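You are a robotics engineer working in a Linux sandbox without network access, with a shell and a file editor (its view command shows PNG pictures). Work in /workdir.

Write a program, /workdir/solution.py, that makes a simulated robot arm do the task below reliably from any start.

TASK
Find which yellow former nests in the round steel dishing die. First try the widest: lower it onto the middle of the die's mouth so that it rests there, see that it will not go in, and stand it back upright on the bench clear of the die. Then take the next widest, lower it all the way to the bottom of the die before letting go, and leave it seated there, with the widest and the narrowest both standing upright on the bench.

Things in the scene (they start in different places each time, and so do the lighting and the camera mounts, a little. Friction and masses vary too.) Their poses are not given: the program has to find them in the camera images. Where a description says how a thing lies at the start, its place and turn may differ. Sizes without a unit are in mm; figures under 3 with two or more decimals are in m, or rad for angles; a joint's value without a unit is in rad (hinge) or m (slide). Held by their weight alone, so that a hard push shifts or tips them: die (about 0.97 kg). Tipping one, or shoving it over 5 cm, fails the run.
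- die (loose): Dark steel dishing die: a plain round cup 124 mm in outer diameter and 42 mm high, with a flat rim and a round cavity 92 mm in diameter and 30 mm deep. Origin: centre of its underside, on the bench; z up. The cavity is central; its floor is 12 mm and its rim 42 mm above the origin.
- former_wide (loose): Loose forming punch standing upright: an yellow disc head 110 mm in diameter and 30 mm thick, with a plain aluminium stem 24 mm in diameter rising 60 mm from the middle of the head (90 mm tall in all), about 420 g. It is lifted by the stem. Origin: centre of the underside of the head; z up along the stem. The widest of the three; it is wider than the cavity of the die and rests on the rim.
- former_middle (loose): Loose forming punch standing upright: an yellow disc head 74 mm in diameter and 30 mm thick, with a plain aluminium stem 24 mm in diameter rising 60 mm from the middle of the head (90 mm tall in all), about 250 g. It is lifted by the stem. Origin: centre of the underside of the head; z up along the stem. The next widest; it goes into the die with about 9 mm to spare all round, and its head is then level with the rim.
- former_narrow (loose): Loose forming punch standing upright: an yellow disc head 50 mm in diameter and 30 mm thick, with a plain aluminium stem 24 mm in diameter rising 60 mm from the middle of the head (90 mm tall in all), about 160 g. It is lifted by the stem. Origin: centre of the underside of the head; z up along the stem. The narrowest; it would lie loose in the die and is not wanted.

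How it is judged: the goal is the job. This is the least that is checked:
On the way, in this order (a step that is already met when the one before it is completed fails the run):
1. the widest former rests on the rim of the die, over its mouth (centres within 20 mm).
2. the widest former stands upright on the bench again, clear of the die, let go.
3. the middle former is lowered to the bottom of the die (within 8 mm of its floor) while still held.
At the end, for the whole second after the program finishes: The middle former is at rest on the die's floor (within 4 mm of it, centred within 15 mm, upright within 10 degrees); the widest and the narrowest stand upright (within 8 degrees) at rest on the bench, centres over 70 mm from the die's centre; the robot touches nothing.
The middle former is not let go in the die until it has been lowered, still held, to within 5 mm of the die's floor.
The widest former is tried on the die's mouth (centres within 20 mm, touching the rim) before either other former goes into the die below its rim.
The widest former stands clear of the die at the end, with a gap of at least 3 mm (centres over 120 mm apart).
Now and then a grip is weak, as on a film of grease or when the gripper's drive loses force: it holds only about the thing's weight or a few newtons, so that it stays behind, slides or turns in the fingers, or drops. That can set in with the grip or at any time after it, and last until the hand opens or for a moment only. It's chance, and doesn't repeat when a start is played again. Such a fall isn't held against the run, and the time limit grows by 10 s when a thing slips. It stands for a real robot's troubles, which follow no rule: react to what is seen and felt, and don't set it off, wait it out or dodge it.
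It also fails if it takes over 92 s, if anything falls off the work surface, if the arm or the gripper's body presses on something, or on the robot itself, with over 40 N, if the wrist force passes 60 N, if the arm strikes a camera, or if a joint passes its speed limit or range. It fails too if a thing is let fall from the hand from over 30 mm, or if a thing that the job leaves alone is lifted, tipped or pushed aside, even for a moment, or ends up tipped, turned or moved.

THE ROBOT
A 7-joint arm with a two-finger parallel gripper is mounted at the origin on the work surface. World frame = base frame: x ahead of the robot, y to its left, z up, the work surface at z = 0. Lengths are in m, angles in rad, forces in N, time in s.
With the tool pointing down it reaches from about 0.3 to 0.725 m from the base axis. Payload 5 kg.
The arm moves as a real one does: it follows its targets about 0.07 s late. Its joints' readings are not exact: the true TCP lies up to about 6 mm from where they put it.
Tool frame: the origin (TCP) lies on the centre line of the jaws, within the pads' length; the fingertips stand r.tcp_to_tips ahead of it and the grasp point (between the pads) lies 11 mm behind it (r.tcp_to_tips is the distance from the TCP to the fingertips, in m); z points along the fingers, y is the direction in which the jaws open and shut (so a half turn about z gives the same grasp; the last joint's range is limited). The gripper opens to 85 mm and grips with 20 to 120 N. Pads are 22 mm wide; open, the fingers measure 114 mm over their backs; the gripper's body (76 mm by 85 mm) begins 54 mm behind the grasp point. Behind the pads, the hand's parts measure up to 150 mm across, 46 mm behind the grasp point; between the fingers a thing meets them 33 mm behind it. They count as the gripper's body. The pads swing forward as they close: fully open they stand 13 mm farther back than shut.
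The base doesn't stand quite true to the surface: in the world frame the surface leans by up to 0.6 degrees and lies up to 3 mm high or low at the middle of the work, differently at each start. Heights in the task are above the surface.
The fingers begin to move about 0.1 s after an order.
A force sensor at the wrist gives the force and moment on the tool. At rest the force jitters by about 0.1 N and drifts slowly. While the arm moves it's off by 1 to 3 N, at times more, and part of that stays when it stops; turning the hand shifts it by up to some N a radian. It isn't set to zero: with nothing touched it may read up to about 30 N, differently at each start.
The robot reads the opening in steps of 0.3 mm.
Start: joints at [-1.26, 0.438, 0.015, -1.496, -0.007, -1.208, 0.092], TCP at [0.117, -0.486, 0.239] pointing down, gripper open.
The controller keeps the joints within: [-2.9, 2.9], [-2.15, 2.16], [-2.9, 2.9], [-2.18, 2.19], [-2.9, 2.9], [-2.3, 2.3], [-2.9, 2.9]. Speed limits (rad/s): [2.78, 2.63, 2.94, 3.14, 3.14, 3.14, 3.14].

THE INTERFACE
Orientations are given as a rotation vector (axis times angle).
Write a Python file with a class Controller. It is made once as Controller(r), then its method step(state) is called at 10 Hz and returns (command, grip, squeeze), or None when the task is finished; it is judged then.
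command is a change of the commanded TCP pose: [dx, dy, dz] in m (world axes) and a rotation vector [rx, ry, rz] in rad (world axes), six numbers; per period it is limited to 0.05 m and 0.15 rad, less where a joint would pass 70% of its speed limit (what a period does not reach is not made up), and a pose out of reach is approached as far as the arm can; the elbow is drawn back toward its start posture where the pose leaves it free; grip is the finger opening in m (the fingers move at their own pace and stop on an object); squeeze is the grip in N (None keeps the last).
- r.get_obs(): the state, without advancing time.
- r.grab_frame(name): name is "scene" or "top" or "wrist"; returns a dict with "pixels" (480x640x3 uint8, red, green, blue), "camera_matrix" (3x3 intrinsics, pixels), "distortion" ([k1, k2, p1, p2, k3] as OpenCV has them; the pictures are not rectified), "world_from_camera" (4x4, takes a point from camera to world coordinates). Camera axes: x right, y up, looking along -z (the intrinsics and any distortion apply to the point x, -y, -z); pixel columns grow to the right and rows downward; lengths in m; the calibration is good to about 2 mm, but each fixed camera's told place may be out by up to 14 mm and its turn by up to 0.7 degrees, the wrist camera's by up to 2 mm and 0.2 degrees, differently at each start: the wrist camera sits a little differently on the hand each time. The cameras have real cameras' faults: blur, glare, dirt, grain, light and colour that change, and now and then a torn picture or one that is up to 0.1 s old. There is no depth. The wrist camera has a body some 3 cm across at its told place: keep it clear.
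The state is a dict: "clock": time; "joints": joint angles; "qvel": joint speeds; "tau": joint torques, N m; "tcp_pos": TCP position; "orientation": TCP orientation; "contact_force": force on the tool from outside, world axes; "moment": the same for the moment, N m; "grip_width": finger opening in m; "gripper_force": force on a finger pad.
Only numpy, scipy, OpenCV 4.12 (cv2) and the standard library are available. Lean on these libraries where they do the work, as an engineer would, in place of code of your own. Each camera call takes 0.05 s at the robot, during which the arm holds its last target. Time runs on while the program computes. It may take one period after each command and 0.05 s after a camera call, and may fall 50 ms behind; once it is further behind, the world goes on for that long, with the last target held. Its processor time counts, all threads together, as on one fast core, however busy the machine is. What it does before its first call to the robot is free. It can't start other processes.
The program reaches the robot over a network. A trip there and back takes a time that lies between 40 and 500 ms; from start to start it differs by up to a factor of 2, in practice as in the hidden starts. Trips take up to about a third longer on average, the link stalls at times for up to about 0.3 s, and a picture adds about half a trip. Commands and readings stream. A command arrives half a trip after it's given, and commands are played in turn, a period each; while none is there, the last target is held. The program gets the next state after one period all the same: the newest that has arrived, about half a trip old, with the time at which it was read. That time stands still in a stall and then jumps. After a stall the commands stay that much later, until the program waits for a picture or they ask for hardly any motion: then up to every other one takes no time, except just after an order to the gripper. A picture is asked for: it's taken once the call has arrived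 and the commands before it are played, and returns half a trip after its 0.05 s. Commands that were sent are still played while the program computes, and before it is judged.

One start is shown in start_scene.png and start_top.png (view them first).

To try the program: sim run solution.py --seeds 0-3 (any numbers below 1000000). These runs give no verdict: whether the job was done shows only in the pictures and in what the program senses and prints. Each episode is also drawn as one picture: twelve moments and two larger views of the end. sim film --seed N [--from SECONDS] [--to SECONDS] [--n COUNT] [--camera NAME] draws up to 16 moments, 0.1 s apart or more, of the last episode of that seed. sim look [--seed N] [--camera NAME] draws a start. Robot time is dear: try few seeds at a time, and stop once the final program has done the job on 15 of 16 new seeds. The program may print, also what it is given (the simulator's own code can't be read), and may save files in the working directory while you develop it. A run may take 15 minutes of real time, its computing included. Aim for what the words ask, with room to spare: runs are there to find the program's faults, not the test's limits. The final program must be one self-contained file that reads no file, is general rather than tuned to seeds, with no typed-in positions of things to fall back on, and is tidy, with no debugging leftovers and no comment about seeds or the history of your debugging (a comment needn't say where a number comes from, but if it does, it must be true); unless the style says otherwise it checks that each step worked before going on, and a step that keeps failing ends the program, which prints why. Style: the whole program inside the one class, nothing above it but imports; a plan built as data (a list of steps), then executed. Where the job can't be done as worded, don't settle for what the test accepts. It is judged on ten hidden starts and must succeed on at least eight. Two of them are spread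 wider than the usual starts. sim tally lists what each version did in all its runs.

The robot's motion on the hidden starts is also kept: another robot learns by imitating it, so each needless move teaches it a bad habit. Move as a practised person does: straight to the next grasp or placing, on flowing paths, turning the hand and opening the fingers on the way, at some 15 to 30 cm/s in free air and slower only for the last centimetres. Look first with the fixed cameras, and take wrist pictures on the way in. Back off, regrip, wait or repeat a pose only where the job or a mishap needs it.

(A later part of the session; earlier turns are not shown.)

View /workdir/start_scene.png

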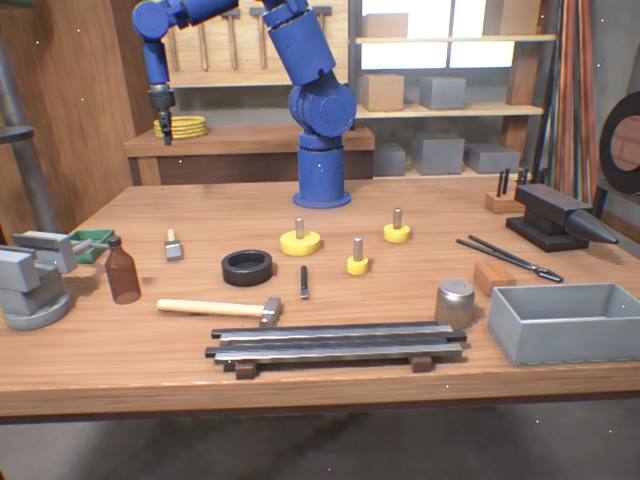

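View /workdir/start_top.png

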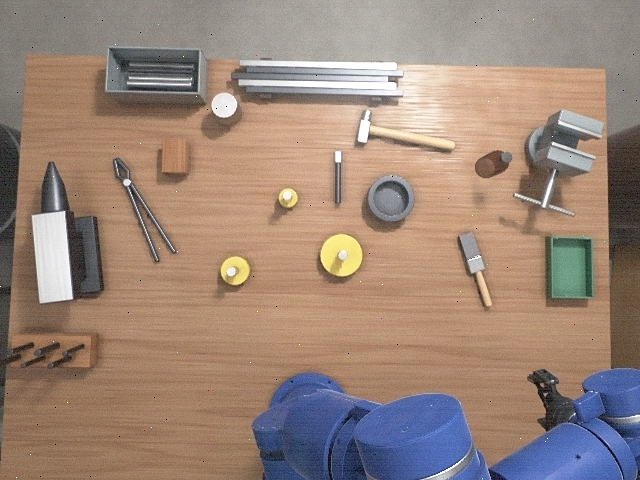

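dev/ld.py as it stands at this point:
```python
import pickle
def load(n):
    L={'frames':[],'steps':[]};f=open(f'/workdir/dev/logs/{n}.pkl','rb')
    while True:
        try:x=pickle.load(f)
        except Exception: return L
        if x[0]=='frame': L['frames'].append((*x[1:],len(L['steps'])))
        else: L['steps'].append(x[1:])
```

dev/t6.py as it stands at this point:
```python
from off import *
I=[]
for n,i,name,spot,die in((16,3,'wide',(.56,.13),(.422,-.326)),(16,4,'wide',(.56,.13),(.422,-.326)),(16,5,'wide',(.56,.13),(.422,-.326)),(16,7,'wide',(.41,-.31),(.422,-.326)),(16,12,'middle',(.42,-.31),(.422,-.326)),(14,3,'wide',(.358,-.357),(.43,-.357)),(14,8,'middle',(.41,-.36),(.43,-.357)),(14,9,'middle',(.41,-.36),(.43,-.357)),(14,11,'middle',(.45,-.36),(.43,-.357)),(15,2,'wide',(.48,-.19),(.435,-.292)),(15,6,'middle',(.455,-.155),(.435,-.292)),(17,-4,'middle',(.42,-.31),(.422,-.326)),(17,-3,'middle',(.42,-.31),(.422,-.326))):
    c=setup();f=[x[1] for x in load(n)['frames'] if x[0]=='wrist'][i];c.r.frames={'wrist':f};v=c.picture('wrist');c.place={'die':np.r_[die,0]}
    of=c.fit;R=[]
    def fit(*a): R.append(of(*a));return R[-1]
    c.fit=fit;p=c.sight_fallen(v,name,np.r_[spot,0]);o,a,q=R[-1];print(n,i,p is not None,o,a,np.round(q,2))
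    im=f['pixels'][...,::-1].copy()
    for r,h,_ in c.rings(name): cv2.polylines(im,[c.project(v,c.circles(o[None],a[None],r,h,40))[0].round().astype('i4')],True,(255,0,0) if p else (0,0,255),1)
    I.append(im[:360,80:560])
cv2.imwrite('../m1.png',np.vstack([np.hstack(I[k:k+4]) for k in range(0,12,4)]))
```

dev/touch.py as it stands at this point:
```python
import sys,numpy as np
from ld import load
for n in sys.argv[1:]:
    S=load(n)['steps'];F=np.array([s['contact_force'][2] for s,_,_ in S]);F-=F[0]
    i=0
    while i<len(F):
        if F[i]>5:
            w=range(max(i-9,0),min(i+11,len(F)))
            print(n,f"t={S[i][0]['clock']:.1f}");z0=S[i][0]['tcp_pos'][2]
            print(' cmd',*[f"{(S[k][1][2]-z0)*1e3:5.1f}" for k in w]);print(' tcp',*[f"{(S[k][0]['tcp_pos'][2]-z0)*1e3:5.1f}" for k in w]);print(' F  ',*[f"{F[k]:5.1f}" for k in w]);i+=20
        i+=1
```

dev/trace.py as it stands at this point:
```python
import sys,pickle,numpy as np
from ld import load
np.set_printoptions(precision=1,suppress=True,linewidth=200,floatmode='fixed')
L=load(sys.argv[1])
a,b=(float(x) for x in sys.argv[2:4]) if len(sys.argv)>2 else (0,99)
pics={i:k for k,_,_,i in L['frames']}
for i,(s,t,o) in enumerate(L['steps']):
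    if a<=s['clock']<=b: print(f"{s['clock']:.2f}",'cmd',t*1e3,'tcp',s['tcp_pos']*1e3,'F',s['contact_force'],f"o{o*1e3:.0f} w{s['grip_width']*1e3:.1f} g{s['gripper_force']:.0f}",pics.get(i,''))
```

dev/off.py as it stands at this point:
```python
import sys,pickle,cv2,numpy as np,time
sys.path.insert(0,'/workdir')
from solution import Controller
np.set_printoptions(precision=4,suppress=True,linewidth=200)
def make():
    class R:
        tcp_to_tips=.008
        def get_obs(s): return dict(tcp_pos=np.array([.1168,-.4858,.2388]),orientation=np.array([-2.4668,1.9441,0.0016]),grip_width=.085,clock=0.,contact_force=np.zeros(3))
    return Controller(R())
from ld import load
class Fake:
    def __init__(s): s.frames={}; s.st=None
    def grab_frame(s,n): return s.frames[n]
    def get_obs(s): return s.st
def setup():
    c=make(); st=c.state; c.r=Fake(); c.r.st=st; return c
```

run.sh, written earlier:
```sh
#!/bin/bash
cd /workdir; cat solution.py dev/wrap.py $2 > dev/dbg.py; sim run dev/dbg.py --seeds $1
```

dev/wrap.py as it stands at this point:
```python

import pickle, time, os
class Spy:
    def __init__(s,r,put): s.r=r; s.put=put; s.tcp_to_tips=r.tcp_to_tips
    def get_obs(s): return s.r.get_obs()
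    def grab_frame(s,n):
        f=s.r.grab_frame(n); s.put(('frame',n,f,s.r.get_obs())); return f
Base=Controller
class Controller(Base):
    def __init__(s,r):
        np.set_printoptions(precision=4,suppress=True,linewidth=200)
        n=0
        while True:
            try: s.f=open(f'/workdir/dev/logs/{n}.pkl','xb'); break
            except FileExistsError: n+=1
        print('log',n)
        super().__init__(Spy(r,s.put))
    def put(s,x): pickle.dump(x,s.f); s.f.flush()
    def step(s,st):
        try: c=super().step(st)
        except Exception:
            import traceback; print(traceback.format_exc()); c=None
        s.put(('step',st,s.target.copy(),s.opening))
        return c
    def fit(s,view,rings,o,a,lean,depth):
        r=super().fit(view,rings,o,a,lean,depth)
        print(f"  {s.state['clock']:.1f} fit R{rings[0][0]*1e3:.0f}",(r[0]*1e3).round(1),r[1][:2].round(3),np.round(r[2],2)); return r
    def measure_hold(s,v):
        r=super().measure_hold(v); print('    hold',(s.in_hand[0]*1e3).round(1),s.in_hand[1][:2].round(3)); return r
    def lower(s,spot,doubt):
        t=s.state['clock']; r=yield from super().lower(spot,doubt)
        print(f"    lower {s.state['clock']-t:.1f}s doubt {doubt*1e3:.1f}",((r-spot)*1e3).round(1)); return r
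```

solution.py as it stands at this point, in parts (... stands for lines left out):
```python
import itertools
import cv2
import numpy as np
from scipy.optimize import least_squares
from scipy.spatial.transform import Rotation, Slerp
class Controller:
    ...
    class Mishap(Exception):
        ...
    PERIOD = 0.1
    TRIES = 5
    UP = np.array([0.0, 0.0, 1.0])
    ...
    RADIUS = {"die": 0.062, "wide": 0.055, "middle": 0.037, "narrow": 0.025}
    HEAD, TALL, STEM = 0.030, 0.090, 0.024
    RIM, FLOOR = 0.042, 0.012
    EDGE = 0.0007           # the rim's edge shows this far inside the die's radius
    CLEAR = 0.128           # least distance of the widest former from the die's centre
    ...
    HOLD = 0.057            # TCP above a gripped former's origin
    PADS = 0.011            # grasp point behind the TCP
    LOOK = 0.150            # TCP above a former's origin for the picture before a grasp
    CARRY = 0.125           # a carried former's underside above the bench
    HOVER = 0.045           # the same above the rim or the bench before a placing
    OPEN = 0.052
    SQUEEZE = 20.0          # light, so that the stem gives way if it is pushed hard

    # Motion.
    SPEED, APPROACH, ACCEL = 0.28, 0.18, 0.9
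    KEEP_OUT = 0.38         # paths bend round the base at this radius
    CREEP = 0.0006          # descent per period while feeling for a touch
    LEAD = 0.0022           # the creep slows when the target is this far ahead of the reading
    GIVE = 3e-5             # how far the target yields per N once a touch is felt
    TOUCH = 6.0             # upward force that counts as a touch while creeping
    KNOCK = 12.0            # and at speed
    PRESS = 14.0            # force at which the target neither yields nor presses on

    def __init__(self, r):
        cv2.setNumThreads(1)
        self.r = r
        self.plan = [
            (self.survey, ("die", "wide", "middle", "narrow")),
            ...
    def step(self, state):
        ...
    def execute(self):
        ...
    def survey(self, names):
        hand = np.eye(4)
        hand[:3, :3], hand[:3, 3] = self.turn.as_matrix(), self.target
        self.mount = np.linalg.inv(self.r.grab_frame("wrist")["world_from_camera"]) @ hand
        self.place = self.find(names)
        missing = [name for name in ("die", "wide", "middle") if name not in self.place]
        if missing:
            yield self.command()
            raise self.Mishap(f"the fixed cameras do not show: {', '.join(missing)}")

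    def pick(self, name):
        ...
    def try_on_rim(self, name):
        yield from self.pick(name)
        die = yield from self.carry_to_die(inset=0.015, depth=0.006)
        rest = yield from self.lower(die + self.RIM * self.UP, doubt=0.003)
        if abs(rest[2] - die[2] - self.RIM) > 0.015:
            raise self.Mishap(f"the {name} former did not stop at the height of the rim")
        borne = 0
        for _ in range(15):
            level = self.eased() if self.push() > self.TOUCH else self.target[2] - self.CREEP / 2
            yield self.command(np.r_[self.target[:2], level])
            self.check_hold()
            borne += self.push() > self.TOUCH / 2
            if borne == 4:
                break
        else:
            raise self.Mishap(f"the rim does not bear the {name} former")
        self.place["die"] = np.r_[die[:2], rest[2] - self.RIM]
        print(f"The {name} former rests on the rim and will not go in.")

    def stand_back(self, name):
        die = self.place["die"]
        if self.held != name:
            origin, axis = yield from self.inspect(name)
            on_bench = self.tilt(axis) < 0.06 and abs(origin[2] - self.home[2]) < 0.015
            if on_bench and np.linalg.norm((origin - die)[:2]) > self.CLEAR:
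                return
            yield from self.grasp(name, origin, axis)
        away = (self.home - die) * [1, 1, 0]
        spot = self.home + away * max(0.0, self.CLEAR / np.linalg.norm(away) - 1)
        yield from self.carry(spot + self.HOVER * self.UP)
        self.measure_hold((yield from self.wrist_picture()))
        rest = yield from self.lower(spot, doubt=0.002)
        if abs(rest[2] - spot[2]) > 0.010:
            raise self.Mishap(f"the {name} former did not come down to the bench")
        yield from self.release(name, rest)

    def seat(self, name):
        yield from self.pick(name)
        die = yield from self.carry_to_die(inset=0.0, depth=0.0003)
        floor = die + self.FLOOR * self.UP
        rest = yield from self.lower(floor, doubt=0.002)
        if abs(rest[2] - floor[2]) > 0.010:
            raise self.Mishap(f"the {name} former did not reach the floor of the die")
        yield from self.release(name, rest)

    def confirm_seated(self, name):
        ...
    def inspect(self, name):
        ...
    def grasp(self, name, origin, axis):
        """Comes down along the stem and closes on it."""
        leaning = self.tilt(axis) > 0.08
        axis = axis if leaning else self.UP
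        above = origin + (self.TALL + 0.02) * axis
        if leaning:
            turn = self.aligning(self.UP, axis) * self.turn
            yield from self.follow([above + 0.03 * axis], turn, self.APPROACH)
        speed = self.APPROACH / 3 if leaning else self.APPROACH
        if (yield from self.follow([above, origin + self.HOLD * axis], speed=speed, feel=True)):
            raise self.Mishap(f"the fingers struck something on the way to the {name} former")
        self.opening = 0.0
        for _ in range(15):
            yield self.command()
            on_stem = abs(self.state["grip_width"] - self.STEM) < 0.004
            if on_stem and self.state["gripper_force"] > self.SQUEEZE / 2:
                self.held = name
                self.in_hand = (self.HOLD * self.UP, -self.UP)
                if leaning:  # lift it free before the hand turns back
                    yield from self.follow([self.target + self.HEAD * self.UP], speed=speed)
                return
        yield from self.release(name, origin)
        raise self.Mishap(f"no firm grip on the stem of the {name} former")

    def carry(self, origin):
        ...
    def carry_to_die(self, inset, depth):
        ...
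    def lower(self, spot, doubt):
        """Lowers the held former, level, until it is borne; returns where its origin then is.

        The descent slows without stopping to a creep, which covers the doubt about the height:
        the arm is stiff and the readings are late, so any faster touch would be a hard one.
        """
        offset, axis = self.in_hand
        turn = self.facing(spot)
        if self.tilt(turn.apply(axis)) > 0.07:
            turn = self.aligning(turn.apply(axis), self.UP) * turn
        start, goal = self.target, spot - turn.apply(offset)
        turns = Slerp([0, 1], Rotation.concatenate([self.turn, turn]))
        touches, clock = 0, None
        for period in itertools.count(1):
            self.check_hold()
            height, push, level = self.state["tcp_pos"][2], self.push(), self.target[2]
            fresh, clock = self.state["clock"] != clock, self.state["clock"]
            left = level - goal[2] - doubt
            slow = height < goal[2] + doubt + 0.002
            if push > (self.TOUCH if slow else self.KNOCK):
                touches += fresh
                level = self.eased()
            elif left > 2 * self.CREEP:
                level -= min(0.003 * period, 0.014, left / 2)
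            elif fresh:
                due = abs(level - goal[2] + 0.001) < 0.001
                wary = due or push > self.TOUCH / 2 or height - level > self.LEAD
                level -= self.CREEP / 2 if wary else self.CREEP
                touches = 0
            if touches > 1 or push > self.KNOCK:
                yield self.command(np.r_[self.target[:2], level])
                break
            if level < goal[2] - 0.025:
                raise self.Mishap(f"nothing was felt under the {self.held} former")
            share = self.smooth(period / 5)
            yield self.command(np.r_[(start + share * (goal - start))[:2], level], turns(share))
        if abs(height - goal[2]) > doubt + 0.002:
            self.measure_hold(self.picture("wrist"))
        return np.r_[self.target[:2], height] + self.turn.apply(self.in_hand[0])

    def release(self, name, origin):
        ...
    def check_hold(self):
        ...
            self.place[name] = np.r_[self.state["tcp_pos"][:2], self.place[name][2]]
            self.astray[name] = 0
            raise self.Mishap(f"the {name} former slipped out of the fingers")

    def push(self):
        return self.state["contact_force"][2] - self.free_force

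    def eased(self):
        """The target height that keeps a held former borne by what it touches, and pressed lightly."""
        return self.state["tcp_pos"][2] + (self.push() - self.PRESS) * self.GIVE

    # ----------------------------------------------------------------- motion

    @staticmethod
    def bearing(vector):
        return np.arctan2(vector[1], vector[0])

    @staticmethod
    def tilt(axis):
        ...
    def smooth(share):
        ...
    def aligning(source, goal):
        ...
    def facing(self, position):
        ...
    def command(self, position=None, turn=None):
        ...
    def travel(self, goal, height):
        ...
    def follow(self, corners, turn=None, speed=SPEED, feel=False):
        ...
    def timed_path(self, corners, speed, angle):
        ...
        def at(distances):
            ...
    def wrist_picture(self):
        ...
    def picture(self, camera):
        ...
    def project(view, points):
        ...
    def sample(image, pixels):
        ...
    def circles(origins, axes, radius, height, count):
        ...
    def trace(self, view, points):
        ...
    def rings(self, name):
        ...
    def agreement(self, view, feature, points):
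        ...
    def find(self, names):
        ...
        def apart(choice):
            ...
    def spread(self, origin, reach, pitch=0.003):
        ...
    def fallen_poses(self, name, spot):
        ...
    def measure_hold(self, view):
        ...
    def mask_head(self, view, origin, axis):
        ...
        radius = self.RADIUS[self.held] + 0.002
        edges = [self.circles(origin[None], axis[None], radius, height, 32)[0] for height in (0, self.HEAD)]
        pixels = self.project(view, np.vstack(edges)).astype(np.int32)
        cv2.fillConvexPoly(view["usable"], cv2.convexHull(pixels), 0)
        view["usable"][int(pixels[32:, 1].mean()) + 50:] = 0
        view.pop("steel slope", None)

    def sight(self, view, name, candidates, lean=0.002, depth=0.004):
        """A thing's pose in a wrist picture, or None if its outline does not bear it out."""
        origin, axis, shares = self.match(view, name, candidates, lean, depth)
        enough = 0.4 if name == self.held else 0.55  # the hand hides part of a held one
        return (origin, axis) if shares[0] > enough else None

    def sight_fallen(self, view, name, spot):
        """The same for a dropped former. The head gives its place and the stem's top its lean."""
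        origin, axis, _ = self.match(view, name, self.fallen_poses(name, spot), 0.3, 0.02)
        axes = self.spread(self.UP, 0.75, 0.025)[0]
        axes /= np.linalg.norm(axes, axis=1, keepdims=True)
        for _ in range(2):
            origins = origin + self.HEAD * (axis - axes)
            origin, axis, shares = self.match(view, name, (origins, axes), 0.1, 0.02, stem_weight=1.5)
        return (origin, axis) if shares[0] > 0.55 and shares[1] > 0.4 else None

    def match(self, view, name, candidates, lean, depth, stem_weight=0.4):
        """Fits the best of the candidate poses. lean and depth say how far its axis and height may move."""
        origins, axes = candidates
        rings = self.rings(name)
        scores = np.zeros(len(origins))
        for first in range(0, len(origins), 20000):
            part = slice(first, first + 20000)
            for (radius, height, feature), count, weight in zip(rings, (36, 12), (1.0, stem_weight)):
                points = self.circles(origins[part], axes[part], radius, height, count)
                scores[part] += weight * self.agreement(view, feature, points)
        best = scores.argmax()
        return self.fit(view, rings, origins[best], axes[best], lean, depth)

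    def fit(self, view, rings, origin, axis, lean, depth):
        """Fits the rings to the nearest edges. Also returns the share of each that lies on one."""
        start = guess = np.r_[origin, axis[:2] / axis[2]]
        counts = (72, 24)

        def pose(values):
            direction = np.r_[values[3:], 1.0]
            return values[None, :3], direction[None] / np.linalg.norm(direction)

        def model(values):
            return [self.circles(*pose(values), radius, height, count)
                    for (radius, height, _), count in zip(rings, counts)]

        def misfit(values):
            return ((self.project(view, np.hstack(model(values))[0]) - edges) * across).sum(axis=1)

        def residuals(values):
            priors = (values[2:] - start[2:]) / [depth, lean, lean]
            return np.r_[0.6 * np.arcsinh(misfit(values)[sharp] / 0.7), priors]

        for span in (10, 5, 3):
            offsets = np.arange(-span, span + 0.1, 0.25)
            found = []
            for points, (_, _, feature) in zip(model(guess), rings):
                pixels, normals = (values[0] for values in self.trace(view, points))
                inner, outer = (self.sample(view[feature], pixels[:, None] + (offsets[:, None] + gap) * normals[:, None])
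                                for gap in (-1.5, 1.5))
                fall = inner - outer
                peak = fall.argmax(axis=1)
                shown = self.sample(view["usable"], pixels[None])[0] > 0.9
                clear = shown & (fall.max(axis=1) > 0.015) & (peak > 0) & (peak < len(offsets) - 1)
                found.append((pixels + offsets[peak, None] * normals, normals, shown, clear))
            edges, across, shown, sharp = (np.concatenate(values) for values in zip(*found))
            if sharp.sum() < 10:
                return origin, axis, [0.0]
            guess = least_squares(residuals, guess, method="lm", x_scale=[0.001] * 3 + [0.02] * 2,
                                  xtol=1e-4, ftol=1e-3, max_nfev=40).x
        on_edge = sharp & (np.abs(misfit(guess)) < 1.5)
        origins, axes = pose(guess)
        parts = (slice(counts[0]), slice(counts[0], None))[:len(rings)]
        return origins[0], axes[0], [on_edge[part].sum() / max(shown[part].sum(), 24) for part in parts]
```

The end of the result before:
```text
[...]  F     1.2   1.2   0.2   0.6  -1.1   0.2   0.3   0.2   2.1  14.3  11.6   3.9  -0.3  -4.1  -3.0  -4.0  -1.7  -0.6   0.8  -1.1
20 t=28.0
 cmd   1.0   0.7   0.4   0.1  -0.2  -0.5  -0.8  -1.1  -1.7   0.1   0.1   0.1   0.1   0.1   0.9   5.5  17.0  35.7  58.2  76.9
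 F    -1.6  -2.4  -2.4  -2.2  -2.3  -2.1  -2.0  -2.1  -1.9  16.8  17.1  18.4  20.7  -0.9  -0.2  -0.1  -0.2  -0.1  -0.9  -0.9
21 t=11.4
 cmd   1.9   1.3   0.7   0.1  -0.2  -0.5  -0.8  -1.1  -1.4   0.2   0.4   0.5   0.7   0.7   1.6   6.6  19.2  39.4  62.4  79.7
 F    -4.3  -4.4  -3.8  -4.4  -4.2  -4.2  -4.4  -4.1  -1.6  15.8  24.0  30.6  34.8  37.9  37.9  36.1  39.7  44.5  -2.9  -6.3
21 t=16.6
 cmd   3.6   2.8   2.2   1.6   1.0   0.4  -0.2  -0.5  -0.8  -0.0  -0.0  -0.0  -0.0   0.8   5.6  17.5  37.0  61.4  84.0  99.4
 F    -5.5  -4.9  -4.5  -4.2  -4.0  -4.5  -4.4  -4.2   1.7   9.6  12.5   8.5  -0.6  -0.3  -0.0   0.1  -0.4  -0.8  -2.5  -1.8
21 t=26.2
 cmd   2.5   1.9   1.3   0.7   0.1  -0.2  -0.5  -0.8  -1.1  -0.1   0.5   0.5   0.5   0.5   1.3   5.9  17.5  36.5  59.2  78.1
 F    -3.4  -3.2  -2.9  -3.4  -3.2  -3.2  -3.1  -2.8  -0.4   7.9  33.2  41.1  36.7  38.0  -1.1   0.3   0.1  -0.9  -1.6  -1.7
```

```bash
cd /workdir/dev; python3 - <<'E'
from ld import load
import numpy as np
from scipy.spatial.transform import Rotation as R
np.set_printoptions(precision=2,suppress=True,linewidth=200,floatmode='fixed')
for n,a,b in((21,11.1,12.3),(18,9.9,11.1),(19,23.0,23.9),(20,12.3,13.1),(19,10.2,11.3)):
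    S=load(n)['steps'];print(n)
    for i,(s,t,o) in enumerate(S):
        if a<s['clock']<b:
            c=S[i-3][1];p=s['tcp_pos'];u=np.r_[p[:2],0]/np.linalg.norm(p[:2]);v=np.cross([0,0,1],u);z=R.from_rotvec(s['orientation']).apply([0,0,1]);F=s['contact_force']-S[0][0]['contact_force']
            print(f"{s['clock']:.2f} err r,t,z",np.array([(c-p)@u,(c-p)@v,(c-p)[2]])*1e3,'tilt mrad',np.array([z@u,z@v])*1e3,'F',np.array([F@u,F@v,F[2]]))
E
```

```text
21
11.18 err r,t,z [-0.72  0.20 -1.38] tilt mrad [3.23 0.30] F [-0.07  0.25 -4.14]
11.28 err r,t,z [-0.46  0.25 -0.83] tilt mrad [2.05 0.06] F [ 0.52  0.23 -1.57]
11.37 err r,t,z [-0.60  0.27 -0.77] tilt mrad [ 1.90 -0.11] F [-2.91  1.68 15.77]
11.47 err r,t,z [-0.72  0.33 -1.03] tilt mrad [ 1.81 -0.19] F [-5.48  2.74 24.04]
11.57 err r,t,z [-0.84  0.38 -1.29] tilt mrad [ 1.75 -0.35] F [-6.85  3.34 30.56]
11.68 err r,t,z [-0.97  0.46  0.28] tilt mrad [ 1.71 -0.68] F [-7.57  3.80 34.81]
11.73 err r,t,z [-1.03  0.49  0.50] tilt mrad [ 1.69 -0.84] F [-8.46  4.05 37.94]
11.73 err r,t,z [-1.03  0.49  0.66] tilt mrad [ 1.69 -0.84] F [-8.46  4.05 37.94]
11.97 err r,t,z [-1.33  0.62  0.89] tilt mrad [ 1.62 -1.22] F [-5.55  3.33 36.11]
12.07 err r,t,z [-1.35  0.62  0.99] tilt mrad [ 1.52 -1.19] F [-8.54  3.98 39.72]
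12.18 err r,t,z [-1.46  0.67  1.86] tilt mrad [ 1.47 -1.39] F [-9.63  4.52 44.51]
12.28 err r,t,z [-1.84  0.76  6.65] tilt mrad [ 2.23 -1.76] F [-0.54 -0.02 -2.85]
18
9.91 err r,t,z [-0.70  0.23 -1.61] tilt mrad [3.17 0.04] F [-0.23  0.37 -4.38]
10.01 err r,t,z [-0.74  0.23 -1.71] tilt mrad [3.32 0.04] F [ 0.01  0.34 -4.70]
10.11 err r,t,z [-0.81  0.25 -1.72] tilt mrad [ 3.46 -0.01] F [ 0.36  0.76 -1.36]
10.20 err r,t,z [-0.91  0.29 -1.68] tilt mrad [ 3.30 -0.25] F [-5.23  3.28 26.97]
10.30 err r,t,z [-0.98  0.31 -1.98] tilt mrad [ 3.33 -0.48] F [-6.19  3.15 27.84]
10.39 err r,t,z [-1.05  0.35 -2.27] tilt mrad [ 3.37 -0.60] F [-7.01  3.09 29.00]
10.47 err r,t,z [-1.14  0.37  0.55] tilt mrad [ 3.43 -0.58] F [-7.83  2.65 31.87]
10.59 err r,t,z [-1.26  0.41  0.59] tilt mrad [ 3.52 -0.52] F [-8.50  2.79 34.97]
10.70 err r,t,z [-1.34  0.44  0.63] tilt mrad [ 3.57 -0.57] F [-8.85  3.03 36.86]
10.80 err r,t,z [-1.42  0.47  0.70] tilt mrad [ 3.64 -0.64] F [-9.44  2.85 38.30]
10.91 err r,t,z [-1.52  0.51  0.82] tilt mrad [ 3.72 -0.72] F [-6.72  1.97 34.04]
10.98 err r,t,z [-1.61  0.50  1.74] tilt mrad [ 3.72 -0.68] F [-8.51  1.69 34.27]
19
23.03 err r,t,z [-0.40  0.25 -0.72] tilt mrad [1.87 0.05] F [ 0.08  0.43 -1.60]
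23.13 err r,t,z [-0.16  0.27 -0.16] tilt mrad [ 1.03 -0.02] F [-0.05  0.78 -1.71]
23.23 err r,t,z [-0.13  0.27 -0.22] tilt mrad [ 0.91 -0.03] F [ 0.05  0.46 -1.86]
23.33 err r,t,z [-0.19  0.23 -0.22] tilt mrad [0.99 0.01] F [-0.17  2.56  4.82]
23.43 err r,t,z [-0.32  0.11 -0.38] tilt mrad [0.94 0.03] F [-2.04  3.51 14.24]
23.53 err r,t,z [-0.41  0.03 -0.56] tilt mrad [ 0.71 -0.07] F [-4.66  5.15 25.08]
23.63 err r,t,z [-0.55  0.08  0.12] tilt mrad [ 0.62 -0.31] F [-6.44  6.07 33.01]
23.73 err r,t,z [-0.62  0.10  0.34] tilt mrad [ 0.46 -0.45] F [-9.51  7.10 44.49]
23.82 err r,t,z [0.35 0.25 1.09] tilt mrad [-1.60 -0.49] F [0.10 0.55 0.27]
20
12.32 err r,t,z [-0.07  0.30 -0.13] tilt mrad [ 0.69 -0.05] F [-0.56 -0.32 -1.69]
12.43 err r,t,z [-0.28  0.28 -0.65] tilt mrad [1.61 0.01] F [-0.04 -0.38 -3.47]
12.53 err r,t,z [-0.29  0.29 -0.79] tilt mrad [ 1.74 -0.01] F [-0.31 -0.59 -2.76]
12.61 err r,t,z [-0.30  0.30 -0.96] tilt mrad [ 1.68 -0.08] F [-2.17  0.90  4.70]
12.71 err r,t,z [-0.32  0.31 -1.24] tilt mrad [ 1.71 -0.19] F [-3.18  0.32  8.01]
12.81 err r,t,z [-0.52  0.37 -1.82] tilt mrad [ 2.35 -0.34] F [-3.59  1.20 10.41]
12.93 err r,t,z [-0.73  0.23 -0.40] tilt mrad [2.91 0.12] F [-0.26 -0.27 -3.41]
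13.03 err r,t,z [-0.83  0.11 -0.38] tilt mrad [3.08 0.47] F [-0.53 -0.35 -3.38]
19
10.24 err r,t,z [-0.40  0.23 -0.59] tilt mrad [1.71 0.03] F [0.10 2.31 2.84]
10.35 err r,t,z [-0.52  0.16 -0.81] tilt mrad [ 1.82 -0.00] F [-1.34  1.51  3.65]
10.45 err r,t,z [-0.64  0.22 -1.09] tilt mrad [ 2.04 -0.01] F [-1.45  1.94  4.89]
10.56 err r,t,z [-0.71  0.23 -0.09] tilt mrad [ 2.04 -0.00] F [-1.77  1.81  5.59]
10.66 err r,t,z [-0.77  0.24 -0.13] tilt mrad [ 2.04 -0.02] F [-1.96  2.01  6.32]
10.76 err r,t,z [-0.82  0.26 -0.09] tilt mrad [ 2.04 -0.05] F [-2.34  2.14  7.18]
10.86 err r,t,z [-0.82  0.25 -0.05] tilt mrad [ 2.00 -0.07] F [ 0.33  3.05 10.72]
10.95 err r,t,z [-0.82  0.24 -0.02] tilt mrad [ 1.92 -0.22] F [-0.43  2.84 15.03]
11.06 err r,t,z [-0.85  0.25  0.01] tilt mrad [ 1.84 -0.24] F [-3.64  3.50 18.86]
11.16 err r,t,z [-0.98  0.31  0.94] tilt mrad [ 1.78 -0.40] F [-5.20  3.55 19.44]
11.26 err r,t,z [3.30 0.59 3.60] tilt mrad [-9.53 -1.04] F [-1.34  1.26 -5.90]
```

```bash
cd /workdir; python3 - <<'E'
s=open('solution.py').read()
def rep(a,b):
    global s
    assert a in s,a
    s=s.replace(a,b)
a=s.index('    def eased(');b=s.index('    # ----------------------------------------------------------------- motion')
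s=s[:a]+'''    def give_way(self):
        """Moves the target to where the hand is, so that the arm stops pressing on what it touches."""
        relief = (self.push() - self.PRESS) * self.GIVE
        return self.command(self.state["tcp_pos"] + relief * self.UP, Rotation.from_rotvec(self.state["orientation"]))

'''+s[b:]
rep('''            level = self.eased() if self.push() > self.TOUCH else self.target[2] - self.CREEP / 2
            yield self.command(np.r_[self.target[:2], level])
''','''            if self.push() > self.TOUCH:
                yield self.give_way()
            else:
                yield self.command(self.target - self.CREEP / 2 * self.UP)
''')
rep('''                touches += fresh
                level = self.eased()
            elif left''','''                touches += fresh
                yield self.give_way()
                if touches > 1 or push > self.KNOCK:
                    break
                continue
            if left''')
rep('''            if touches > 1 or push > self.KNOCK:
                yield self.command(np.r_[self.target[:2], level])
                break
            if level''','''            if level''')
a=s.index('    def sight(');b=s.index('    def fit(')
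s=s[:a]+'''    def sight(self, view, name, candidates, lean=0.002, depth=0.004):
        """A thing's pose in a wrist picture, or None if its outline does not bear it out.

        lean and depth say how far its axis and its height may be from the best candidate's.
        """
        origin, axis, shares = self.fit(view, name, *self.likeliest(view, name, *candidates), lean, depth)
        enough = 0.4 if name == self.held else 0.55  # the hand hides part of a held one
        return (origin, axis) if shares[0] > enough else None

    def sight_fallen(self, view, name, spot):
        """The same for a dropped former. The head gives its place and the stem's top its lean."""
        origin, axis, _ = self.fit(view, name, *self.likeliest(view, name, *self.fallen_poses(name, spot)), 0.3, 0.02)
        axes = self.spread(self.UP, 0.75, 0.025)[0]
        axes /= np.linalg.norm(axes, axis=1, keepdims=True)
        origins = origin + self.HEAD * (axis - axes)
        radius, height, feature = self.rings(name)[1]
        scores = self.agreement(view, feature, self.circles(origins, axes, radius, height, 24))
        fits = []
        for _ in range(4):
            best = scores.argmax()
            fits.append(self.fit(view, name, origins[best], axes[best], 0.05, 0.02))
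            scores[np.linalg.norm(axes - axes[best], axis=1) < 0.08] = -1
        origin, axis, shares = max(fits, key=lambda fit: sum(fit[2]))
        return (origin, axis) if shares[0] > 0.55 and shares[1] > 0.4 else None

    def likeliest(self, view, name, origins, axes):
        """The candidate pose whose rings agree best with the picture."""
        scores = np.zeros(len(origins))
        for first in range(0, len(origins), 20000):
            part = slice(first, first + 20000)
            for (radius, height, feature), count, weight in zip(self.rings(name), (36, 12), (1.0, 0.4)):
                points = self.circles(origins[part], axes[part], radius, height, count)
                scores[part] += weight * self.agreement(view, feature, points)
        return origins[scores.argmax()], axes[scores.argmax()]

'''+s[b:]
rep("def fit(self, view, rings,","def fit(self, view, name,")
rep("        counts = (72, 24)\n","        rings, counts = self.rings(name), (72, 24)\n")
rep("Fits the rings to","Fits a thing's rings to")
open('solution.py','w').write(s)
E
sed -i 's/R{rings\[0\]\[0\]\*1e3:.0f}/{rings}/' dev/wrap.py
cd dev; sed -i 's/o,a,q=R\[-1\]/o,a,q=max(R[1:],key=lambda f:sum(f[2]))/' t6.py; python3 t6.py; cd ..; dev/run.sh 102-103 | grep -v 'fit\|hold'; python3 dev/touch.py 22 23 | grep -v tcp
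```

```text
16 3 True [0.578  0.1245 0.0196] [-0.098  -0.3301  0.9388] [0.72 0.79]
16 4 True [0.5781 0.1244 0.0199] [-0.0995 -0.3285  0.9392] [0.76 0.79]
16 5 True [0.5642 0.118  0.0173] [-0.1494 -0.2542  0.9555] [0.69 0.83]
16 7 True [ 0.3956 -0.3017  0.0398] [-0.0014 -0.0058  1.    ] [0.88 0.92]
16 12 True [ 0.4208 -0.3196  0.0115] [-0.0034 -0.0041  1.    ] [0.9  0.88]
14 3 True [ 0.3019 -0.3605  0.0057] [0.0137 0.0211 0.9997] [0.9  0.58]
14 8 False [ 0.4239 -0.348   0.0517] [ 0.4901 -0.4937  0.7184] [0.25 0.38]
14 9 False [ 0.4243 -0.349   0.0525] [ 0.4831 -0.4835  0.73  ] [0.25 0.42]
14 11 False [ 0.4332 -0.3641  0.0498] [0.5316 0.1904 0.8253] [0.33 0.21]
15 2 True [ 0.4851 -0.1607 -0.0029] [0.0062 0.0146 0.9999] [0.96 0.83]
15 6 False [ 0.5694 -0.1294  0.0183] [-0.5906 -0.2243  0.7752] [0.37 0.08]
17 -4 False [ 0.4241 -0.3107  0.0373] [ 0.0705 -0.4084  0.9101] [0.61 0.17]
17 -3 False [ 0.4231 -0.3089  0.0304] [-0.0027 -0.5195  0.8544] [0.53 0.42]
seed 102: ran (29.62 s, 0.19 s of it while the program computed)
  peaks (forces smoothed over 0.04 s; joint_speed as a share of its limit): {'wrist_N': 53.28, 'joint_speed': 0.26}
  printed:
    log 22
        lower 2.2s doubt 3.0 [ 0.4 -0.6 -0.8]
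    The wide former rests on the rim and will not go in.
        lower 1.6s doubt 2.0 [-1.6 -0.8  0.1]
        lower 2.4s doubt 2.0 [ 0.4 -0.6 -1. ]
    Done: the middle former nests in the die.
seed 103: ran (25.75 s, 0.19 s of it while the program computed)
  peaks (forces smoothed over 0.04 s; joint_speed as a share of its limit): {'wrist_N': 38.21, 'joint_speed': 0.36}
  printed:
    log 23
        lower 2.3s doubt 3.0 [ 0.6 -0.9 -0.3]
    The wide former rests on the rim and will not go in.
        lower 1.5s doubt 2.0 [-1.9 -0.  -0.2]
        lower 1.6s doubt 2.0 [ 0.7 -0.8  2.9]
    Done: the middle former nests in the die.
seed 102 drawn, picture: /workdir/pics/film_26_102.png
seed 103 drawn, picture: /workdir/pics/film_26_103.png
2 run
22 t=11.5
 cmd   1.6   1.0   0.4   0.1  -0.2  -0.5  -0.8  -1.1  -1.4   0.2   0.5   0.8   0.8   0.8   1.7   6.7  19.3  39.6  62.6  79.7
 F    -4.4  -3.8  -4.3  -4.2  -4.2  -4.4  -4.1  -4.4   1.5  16.4  29.4  41.4  42.2  42.2  43.0  39.8  45.1  50.8  -1.6  -5.1
22 t=16.7
 cmd   3.5   2.7   2.1   1.5   0.9   0.3  -0.3  -0.6  -0.2   0.1   0.1   0.1   0.1   0.9   5.7  17.6  37.1  61.5  84.1  99.6
 F    -5.6  -5.0  -4.8  -4.3  -4.6  -4.2  -4.2  -3.7   1.9  12.7  11.8   7.3   1.5   0.3  -0.2  -0.2  -0.0  -1.4  -1.6   0.2
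22 t=20.6
 cmd  16.2   5.8   1.4   0.7   0.7   0.7   0.7   0.7   0.7   1.6   6.9  19.5  40.1  66.0  92.2 113.4 126.2 130.5 130.5 130.5
 F    -0.3   0.9   0.5   0.0  -0.6  -0.4  -0.2  -0.2   2.8   5.3   4.6  -3.2  -3.4  -3.5  -4.6  -3.6  -2.6  -3.3  -2.4  -0.4
23 t=10.2
 cmd   0.5  -0.1  -0.4  -0.7  -1.0  -1.3  -1.6  -1.9  -2.2   0.2   0.5   0.5   0.5   0.5   1.4   6.5  19.3  39.6  62.2  78.6
 F    -4.7  -4.7  -4.8  -4.7  -4.5  -4.4  -4.4  -4.7  -4.1  14.9  27.3  27.1  28.7  30.1  31.3  33.0  34.9  37.6  -5.7  -6.1
23 t=14.4
 cmd   5.4   3.8   3.0   2.4   1.8   1.2   0.6  -0.0  -0.3  -0.0  -0.0  -0.0  -0.0   0.9   6.1  19.1  40.1  65.7  88.3 102.7
 F    -3.8  -4.2  -4.9  -5.3  -5.2  -4.7  -4.7  -4.8  -4.4   8.8   3.5   9.5   2.4  -0.4  -0.3  -0.1  -0.6  -0.7  -2.0   0.3
23 t=18.1
 cmd  15.6   4.9   0.5  -0.2  -0.2  -0.2  -0.2  -0.2  -0.2   0.6   5.7  18.2  38.5  64.0  90.1 111.6 124.9 129.8 130.0 130.0
 F     0.2  -0.0  -1.3   0.3  -1.4  -0.7  -0.0  -0.2   1.6   6.6   6.6   6.6   4.8   5.0  -2.5  -4.0  -4.4  -3.1  -3.7  -3.4
23 t=22.8
 cmd   7.2   3.1   1.1   0.1  -0.5  -1.1  -1.7  -2.3  -0.1   0.0   0.0   0.0   0.0   0.8   5.4  17.0  36.0  58.7  77.6  89.2
 F    -3.7  -3.4  -4.7  -3.5  -2.9  -2.6  -2.4  -2.6   3.2  11.4  20.2  24.2  26.9  -0.8  -0.4  -0.1  -0.5  -0.6  -1.4  -1.3
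```

```bash
cd /workdir; python3 dev/trace.py 23 20.6 23.4; cd dev; python3 - <<'E'
from off import *
from scipy.spatial.transform import Rotation as R
for n in (18,23):
    L=load(n);c=setup();F=[x for x in L['frames'] if x[0]=='wrist'];st=F[0][2]
    T=np.eye(4);T[:3,:3]=R.from_rotvec(st['orientation']).as_matrix();T[:3,3]=st['tcp_pos'];c.mount=np.linalg.inv(F[0][1]['world_from_camera'])@T
    for i,nm in((2,'wide'),(3,'wide'),(5,'middle')):
        c.r.frames={'wrist':F[i][1]};v=c.picture('wrist');c.held=nm;c.in_hand=(c.HOLD*c.UP,-c.UP);c.measure_hold(v);print(n,i,c.in_hand)
E
```

```text
20.66 cmd [ 482.2 -374.0  139.7] tcp [ 500.6 -351.2  181.1] F [1.7 0.8 6.9] o0 w23.4 g20 
20.75 cmd [ 482.2 -374.0  139.7] tcp [ 492.0 -367.1  173.9] F [ 1.7 -1.0  5.1] o0 w23.4 g20 
20.88 cmd [ 482.1 -373.7  136.7] tcp [ 483.5 -374.4  152.8] F [ 0.6 -1.2  3.7] o0 w23.4 g20 wrist
21.35 cmd [ 481.9 -373.2  130.7] tcp [ 480.7 -374.2  137.8] F [ 1.2 -0.2  4.4] o0 w23.4 g21 
21.45 cmd [ 481.7 -372.5  121.7] tcp [ 481.4 -374.0  137.3] F [ 1.8 -0.5  4.6] o0 w23.4 g21 
21.54 cmd [ 481.5 -371.9  109.7] tcp [ 482.2 -374.0  135.5] F [1.3 0.8 4.5] o0 w23.4 g21 
21.65 cmd [ 481.5 -371.7   95.7] tcp [ 482.8 -373.8  131.8] F [0.8 0.3 5.0] o0 w23.4 g21 
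21.73 cmd [ 481.5 -371.7   81.7] tcp [ 483.3 -374.1  127.3] F [ 1.3 -0.2  4.6] o0 w23.4 g21 
21.85 cmd [ 481.5 -371.7   73.7] tcp [ 482.9 -373.8  112.7] F [0.6 1.8 3.3] o0 w23.4 g21 
21.96 cmd [ 481.5 -371.7   69.6] tcp [ 481.4 -372.8   93.9] F [0.6 1.1 3.5] o0 w23.4 g21 
22.05 cmd [ 481.5 -371.7   67.6] tcp [ 480.2 -371.8   79.3] F [2.0 2.2 2.2] o0 w23.4 g21 
22.14 cmd [ 481.5 -371.7   66.6] tcp [ 480.3 -370.6   70.8] F [1.0 0.5 3.5] o0 w23.4 g21 
22.25 cmd [ 481.5 -371.7   66.0] tcp [ 481.6 -370.9   68.1] F [0.4 0.7 4.1] o0 w23.4 g21 
22.36 cmd [ 481.5 -371.7   65.4] tcp [ 481.9 -371.9   67.7] F [1.1 0.6 4.4] o0 w23.4 g21 
22.45 cmd [ 481.5 -371.7   64.8] tcp [ 481.7 -372.3   67.3] F [0.9 0.3 4.6] o0 w23.4 g21 
22.53 cmd [ 481.5 -371.7   64.2] tcp [ 481.6 -372.3   67.0] F [1.4 0.1 4.4] o0 w23.4 g21 
22.65 cmd [ 481.8 -372.3   66.4] tcp [ 481.8 -372.3   66.6] F [ 1.2  1.4 10.2] o0 w23.4 g22 
22.75 cmd [ 482.0 -372.4   66.5] tcp [ 482.0 -372.4   66.5] F [ 0.4  3.1 18.4] o0 w23.4 g22 
22.86 cmd [ 482.0 -372.4   66.5] tcp [ 482.1 -372.6   66.4] F [-0.6  4.8 27.2] o52 w23.4 g23 
22.96 cmd [ 482.0 -372.4   66.5] tcp [ 482.2 -372.8   66.4] F [-0.4  5.4 31.2] o52 w23.4 g24 
23.06 cmd [ 482.0 -372.4   66.5] tcp [ 482.2 -373.0   66.4] F [-1.6  6.3 33.9] o52 w23.4 g24 
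23.15 cmd [ 482.0 -372.4   67.3] tcp [ 481.7 -372.5   65.7] F [1.0 0.7 6.1] o52 w34.1 g0 
23.25 cmd [ 482.0 -372.4   71.9] tcp [ 481.2 -372.2   65.2] F [1.3 0.3 6.5] o52 w49.1 g0 
23.35 cmd [ 482.0 -372.4   83.5] tcp [ 481.2 -372.2   65.1] F [1.4 0.3 6.9] o52 w51.9 g0 
18 2 (array([0.0026, 0.0013, 0.0564]), array([-0.0096, -0.0122, -0.9999]))
18 3 (array([0.0026, 0.0013, 0.0564]), array([-0.0129, -0.0145, -0.9998]))
18 5 (array([0.0021, 0.0014, 0.0555]), array([-0.0175, -0.0133, -0.9998]))
23 2 (array([0.0026, 0.0013, 0.0564]), array([-0.0093, -0.0116, -0.9999]))
23 3 (array([0.0029, 0.0013, 0.0566]), array([-0.0161, -0.0138, -0.9998]))
23 5 (array([0.0019, 0.0014, 0.0559]), array([-0.0179, -0.0135, -0.9997]))
```

```bash
cd /workdir; for n in 18 23; do python3 dev/trace.py $n 10.1 10.4; done;  python3 dev/trace.py 18 23.5 23.9; sim tally | tail -12
```

```text
10.11 cmd [ 480.8 -371.3   91.8] tcp [ 481.3 -372.0   94.4] F [2.1 0.3 5.6] o0 w23.4 g21 
10.20 cmd [ 480.8 -371.3   94.6] tcp [ 481.4 -372.1   94.1] F [-0.8  5.8 34.0] o0 w23.4 g23 
10.30 cmd [ 480.8 -371.3   94.6] tcp [ 481.4 -372.2   94.1] F [-1.6  6.2 34.8] o0 w23.4 g23 
10.39 cmd [ 480.8 -371.3   94.6] tcp [ 481.5 -372.2   94.1] F [-2.3  6.7 36.0] o0 w23.4 g24 
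10.11 cmd [ 480.9 -371.4   92.0] tcp [ 481.3 -372.0   94.6] F [1.5 0.4 2.9] o0 w23.4 g20 
10.20 cmd [ 481.4 -372.1   94.3] tcp [ 481.4 -372.1   94.1] F [ 0.8  3.2 21.9] o0 w23.4 g22 
10.30 cmd [ 481.4 -372.1   94.6] tcp [ 481.4 -372.1   94.1] F [-2.5  7.0 34.3] o0 w23.4 g23 
10.39 cmd [ 481.4 -372.2   94.6] tcp [ 481.4 -372.2   94.1] F [-1.8  6.6 34.1] o0 w23.4 g23 
23.53 cmd [ 481.3 -371.6   61.4] tcp [ 481.4 -371.9   62.7] F [1.6 0.1 4.4] o0 w23.4 g20 
23.63 cmd [ 481.3 -371.6   61.1] tcp [ 481.5 -372.0   62.6] F [1.8 1.1 9.7] o0 w23.4 g21 
23.74 cmd [ 481.3 -371.6   62.5] tcp [ 481.5 -372.1   62.5] F [-0.2  3.6 19.1] o0 w23.4 g21 
23.83 cmd [ 481.3 -371.6   62.5] tcp [ 481.5 -372.1   62.5] F [-0.5  4.5 24.8] o52 w23.4 g22 
version 3, dev/dbg.py: 1 runs, on seeds 1; peak wrist force 51 N, highest fall 0 mm, largest shift of a thing to be left alone 0 mm
version 4, dev/dbg.py: 2 runs, on seeds 11,18; peak wrist force 0 N, highest fall 0 mm, largest shift of a thing to be left alone 0 mm
version 5, dev/dbg.py: 3 runs, on seeds 2-3,11; peak wrist force 50 N, highest fall 0 mm, largest shift of a thing to be left alone 0 mm
version 6, dev/dbg.py: 4 runs, on seeds 4-7; peak wrist force 55 N, highest fall 0 mm, largest shift of a thing to be left alone 0 mm
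version 7, dev/dbg.py: 4 runs, on seeds 6,17-19; peak wrist force 51 N, highest fall 0 mm, largest shift of a thing to be left alone 0 mm
version 8, dev/dbg.py: 1 runs, on seeds 21; peak wrist force 44 N, highest fall 8 mm, largest shift of a thing to be left alone 0 mm
version 9, dev/dbg.py: 1 runs, on seeds 22; peak wrist force 61 N, highest fall 104 mm, largest shift of a thing to be left alone 27 mm
version 10, dev/dbg.py: 1 runs, on seeds 24; peak wrist force 78 N, highest fall 3 mm, largest shift of a thing to be left alone 0 mm
version 11, dev/dbg.py: 1 runs, on seeds 24; peak wrist force 52 N, highest fall 1 mm, largest shift of a thing to be left alone 0 mm
version 12, dev/dbg.py: 4 runs, on seeds 100-103; peak wrist force 50 N, highest fall 0 mm, largest shift of a thing to be left alone 0 mm
version 13, dev/dbg.py: 2 runs, on seeds 102-103; peak wrist force 53 N, highest fall 0 mm, largest shift of a thing to be left alone 0 mm
The program as it stands hasn't run.
```

```bash
cd /workdir; python3 - <<'E'
s=open('solution.py').read()
def rep(a,b):
    global s
    assert a in s,a
    s=s.replace(a,b)
rep('''                yield self.give_way()
                if touches > 1 or push > self.KNOCK:
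                    break
                continue
''','''                if touches > 1 or push > self.KNOCK:
                    break
                yield self.give_way()
                continue
''')
rep('''        touches, clock = 0, None
''','''        soft = np.clip(np.linalg.norm(goal[:2]) / 0.65, 0.55, 1.0)  # the arm is stiffer near its base
        touches, clock = 0, None
''')
rep('''                due = abs(level - goal[2] + 0.001) < 0.001
                wary = due or push > self.TOUCH / 2 or height - level > self.LEAD
                level -= self.CREEP / 2 if wary else self.CREEP
''','''                due = -0.002 < level - goal[2] < 0.0003
                wary = due or push > self.TOUCH / 2 or height - level > soft * self.LEAD
                level -= soft * self.CREEP * (soft / 2 if wary else 1.0)
''')
rep('''        if abs(height - goal[2]) > doubt + 0.002:
''','''        if abs(height - goal[2]) > doubt + 0.003:
            yield self.give_way()
''')
rep('''            yield self.command()
            if self.state["grip_width"] > self.STEM''','''            yield self.give_way() if self.push() > self.TOUCH else self.command()
            if self.state["grip_width"] > self.STEM''')
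rep("doubt=0.003","doubt=0.0025");rep("doubt=0.002)","doubt=0.0015)")
rep("TOUCH = 6.0 ","TOUCH = 5.0 ")
rep("slow = height < goal[2] + doubt + 0.002","slow = height < goal[2] + doubt + 0.0025")
rep("PRESS = 14.0","PRESS = 10.0")
open('solution.py','w').write(s)
E
dev/run.sh 102 | grep -v 'fit'; dev/run.sh 6 | grep -v fit; dev/run.sh 19 | grep -v fit; python3 dev/touch.py 24 25 26 | grep -v tcp
```

```text
seed 102: ran (38.13 s, 0.62 s of it while the program computed)
  peaks (forces smoothed over 0.04 s; joint_speed as a share of its limit): {'wrist_N': 36.76, 'joint_speed': 0.26}
  printed:
    log 24
    7.1 s, try_on_rim: the wide former slipped out of the fingers
    11.3 s, try_on_rim: the wide former slipped out of the fingers
        hold [ 0.8 -0.1 56.7] [-0.005 -0.005]
        lower 2.6s doubt 2.5 [ 0.3 -0.5 -0.5]
    The wide former rests on the rim and will not go in.
        hold [ 0.9 -0.1 57. ] [-0.012  0.002]
        lower 1.3s doubt 1.5 [0.  0.  0.1]
        hold [ 2.4  0.  55.4] [-0.013 -0.009]
        lower 2.3s doubt 1.5 [-0.2 -0.3 -0.8]
    Done: the middle former nests in the die.
seed 102 drawn, picture: /workdir/pics/film_27_102.png
1 run
seed 6: ran (27.89 s, 0.18 s of it while the program computed)
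  peaks (forces smoothed over 0.04 s; joint_speed as a share of its limit): {'wrist_N': 38.53, 'joint_speed': 0.24}
  printed:
    log 25
        hold [ 2.8  1.  56.5] [ 0.001 -0.012]
        lower 1.7s doubt 2.5 [ 0.2 -0.4  0.7]
    The wide former rests on the rim and will not go in.
        hold [ 3.6  0.7 59.8] [ 0.003 -0.006]
        lower 1.3s doubt 1.5 [0.  0.  0.3]
        hold [ 2.7  0.8 53.9] [-0.004 -0.007]
        lower 1.9s doubt 1.5 [ 0.   0.  -0.7]
    Done: the middle former nests in the die.
seed 6 drawn, picture: /workdir/pics/film_28_6.png
1 run
seed 19: ran (31.9 s, 0.37 s of it while the program computed)
  peaks (forces smoothed over 0.04 s; joint_speed as a share of its limit): {'wrist_N': 36.5, 'joint_speed': 0.22}
  printed:
    log 26
    6.4 s, try_on_rim: the wide former slipped out of the fingers
        hold [ 2.1 -0.9 55.7] [-0.012 -0.005]
        lower 2.4s doubt 2.5 [ 0.5 -0.6 -0.3]
    The wide former rests on the rim and will not go in.
        hold [ 2.1 -0.9 56. ] [-0.016 -0.001]
        lower 1.7s doubt 1.5 [-0.6 -0.3  0.3]
        hold [ 2.4 -0.7 55.4] [-0.016 -0.008]
        lower 1.9s doubt 1.5 [ 0.   0.  -0.4]
    Done: the middle former nests in the die.
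seed 19 drawn, picture: /workdir/pics/film_29_19.png
1 run
24 t=14.5
 cmd  18.0   5.6   0.2  -0.7  -0.7  -0.7  -0.7  -0.7  -0.7   0.2   5.3  18.1  38.8  64.7  91.0 112.5 125.3 129.5 129.6 129.6
 F     0.4   0.7   0.6   0.7  -1.4  -0.6  -0.5  -0.2   1.7   5.5   3.8   4.0   4.2  -6.2  -7.0  -6.3  -3.4  -3.2  -1.3  -4.2
24 t=20.2
 cmd   0.2  -0.0  -0.2  -0.3  -0.4  -0.6  -0.7  -0.9  -0.1   0.0   0.1  -0.2  -0.5  -0.8  -1.1  -1.4   0.1   1.0   6.1  18.8
 F    -4.1   4.1  -4.3  -4.1  -4.5  -4.3  -2.5  -1.8   1.6   6.5   7.7  -3.3  -4.5  -4.4  -4.1  -0.9  10.7  25.1  20.4  -3.9
24 t=25.4
 cmd   8.0   4.7   3.0   2.2   1.6   1.0   0.7   0.2  -0.1   0.1  -0.1  -0.0   0.8   5.5  17.5  37.0  61.4  84.0  99.4 106.8
 F    -3.9  -3.3  -4.5  -5.2  -4.8  -4.6  -4.0  -4.5  -4.7   9.0   0.9   2.8  -0.0  -0.1  -0.6   0.2  -0.9  -1.1   0.9   1.1
24 t=35.2
 cmd   2.1   1.7   1.3   0.9   0.7   0.6   0.4   0.3   0.1  -0.0   0.5   0.6   0.5   1.3   5.9  17.5  36.4  59.0  77.9  89.5
 F    -3.3  -2.6  -2.5  -2.8  -3.0  -3.2  -3.3  -3.4  -1.7   7.0  27.0  33.0  29.4   0.1   0.1  -0.3  -1.1  -0.7  -1.4   0.2
25 t=10.0
 cmd   2.1   1.7   1.2   0.7   0.2  -0.3  -0.8  -1.0   0.1   0.1   0.2   0.2   0.3   1.2   6.3  18.8  38.6  59.7  74.0  79.8
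 F    -4.8  -5.0  -5.2  -5.0  -4.4  -4.9  -5.0  -4.6   1.4   7.6  13.6  16.9  21.6  25.8  27.3  33.7   1.1  -2.3  -2.1  -5.7
25 t=14.5
 cmd   6.7   4.0   2.6   1.9   1.4   0.8   0.3  -0.2  -0.4   0.3   0.2   0.3   0.3   1.2   6.4  19.2  40.1  65.3  86.8 100.1
 F    -3.8  -5.0  -4.6  -5.4  -5.3  -5.0  -4.4  -4.4  -4.3  13.7  12.6  14.3  14.3   0.3   0.2   0.0   0.2  -0.2   0.0  -1.9
25 t=25.0
 cmd   3.1   2.6   2.1   1.7   1.2   0.7   0.5   0.3   0.1   0.2   0.4   0.6   1.4   6.1  17.9  37.1  60.1  79.3  91.1  95.7
 F    -2.2  -1.7  -1.9  -1.8  -2.1  -1.7  -2.2  -1.9  -1.9  16.4  26.9  35.8   0.1   0.5   0.2  -0.3  -0.7  -1.0  -0.5   1.2
26 t=14.0
 cmd   0.2  -0.1  -0.3  -0.6  -0.8  -1.1  -1.3  -1.6  -0.1   0.0   0.1   0.1  -0.2  -0.5  -0.8  -1.1  -1.4  -1.7  -0.8   4.4
 F    -3.6  -3.5  -3.4   1.6  -1.6  -3.2  -2.2   0.6   3.4   8.2  11.9   9.8  -1.3  -2.8  -2.8  -2.7  -1.3  -0.1   6.7  15.0
26 t=28.8
 cmd   2.7   2.4   2.2   1.7   1.1   0.6   0.3   0.1  -0.2   0.2   0.7   0.6   0.7   1.4   6.1  17.6  36.5  59.2  78.1  89.6
 F    -3.7  -2.9  -3.0  -3.1  -2.4  -2.4  -2.4  -2.9  -1.1  14.5  33.0  30.4  32.6   0.0  -0.1  -0.3  -0.4  -1.1  -0.6  -2.3
```

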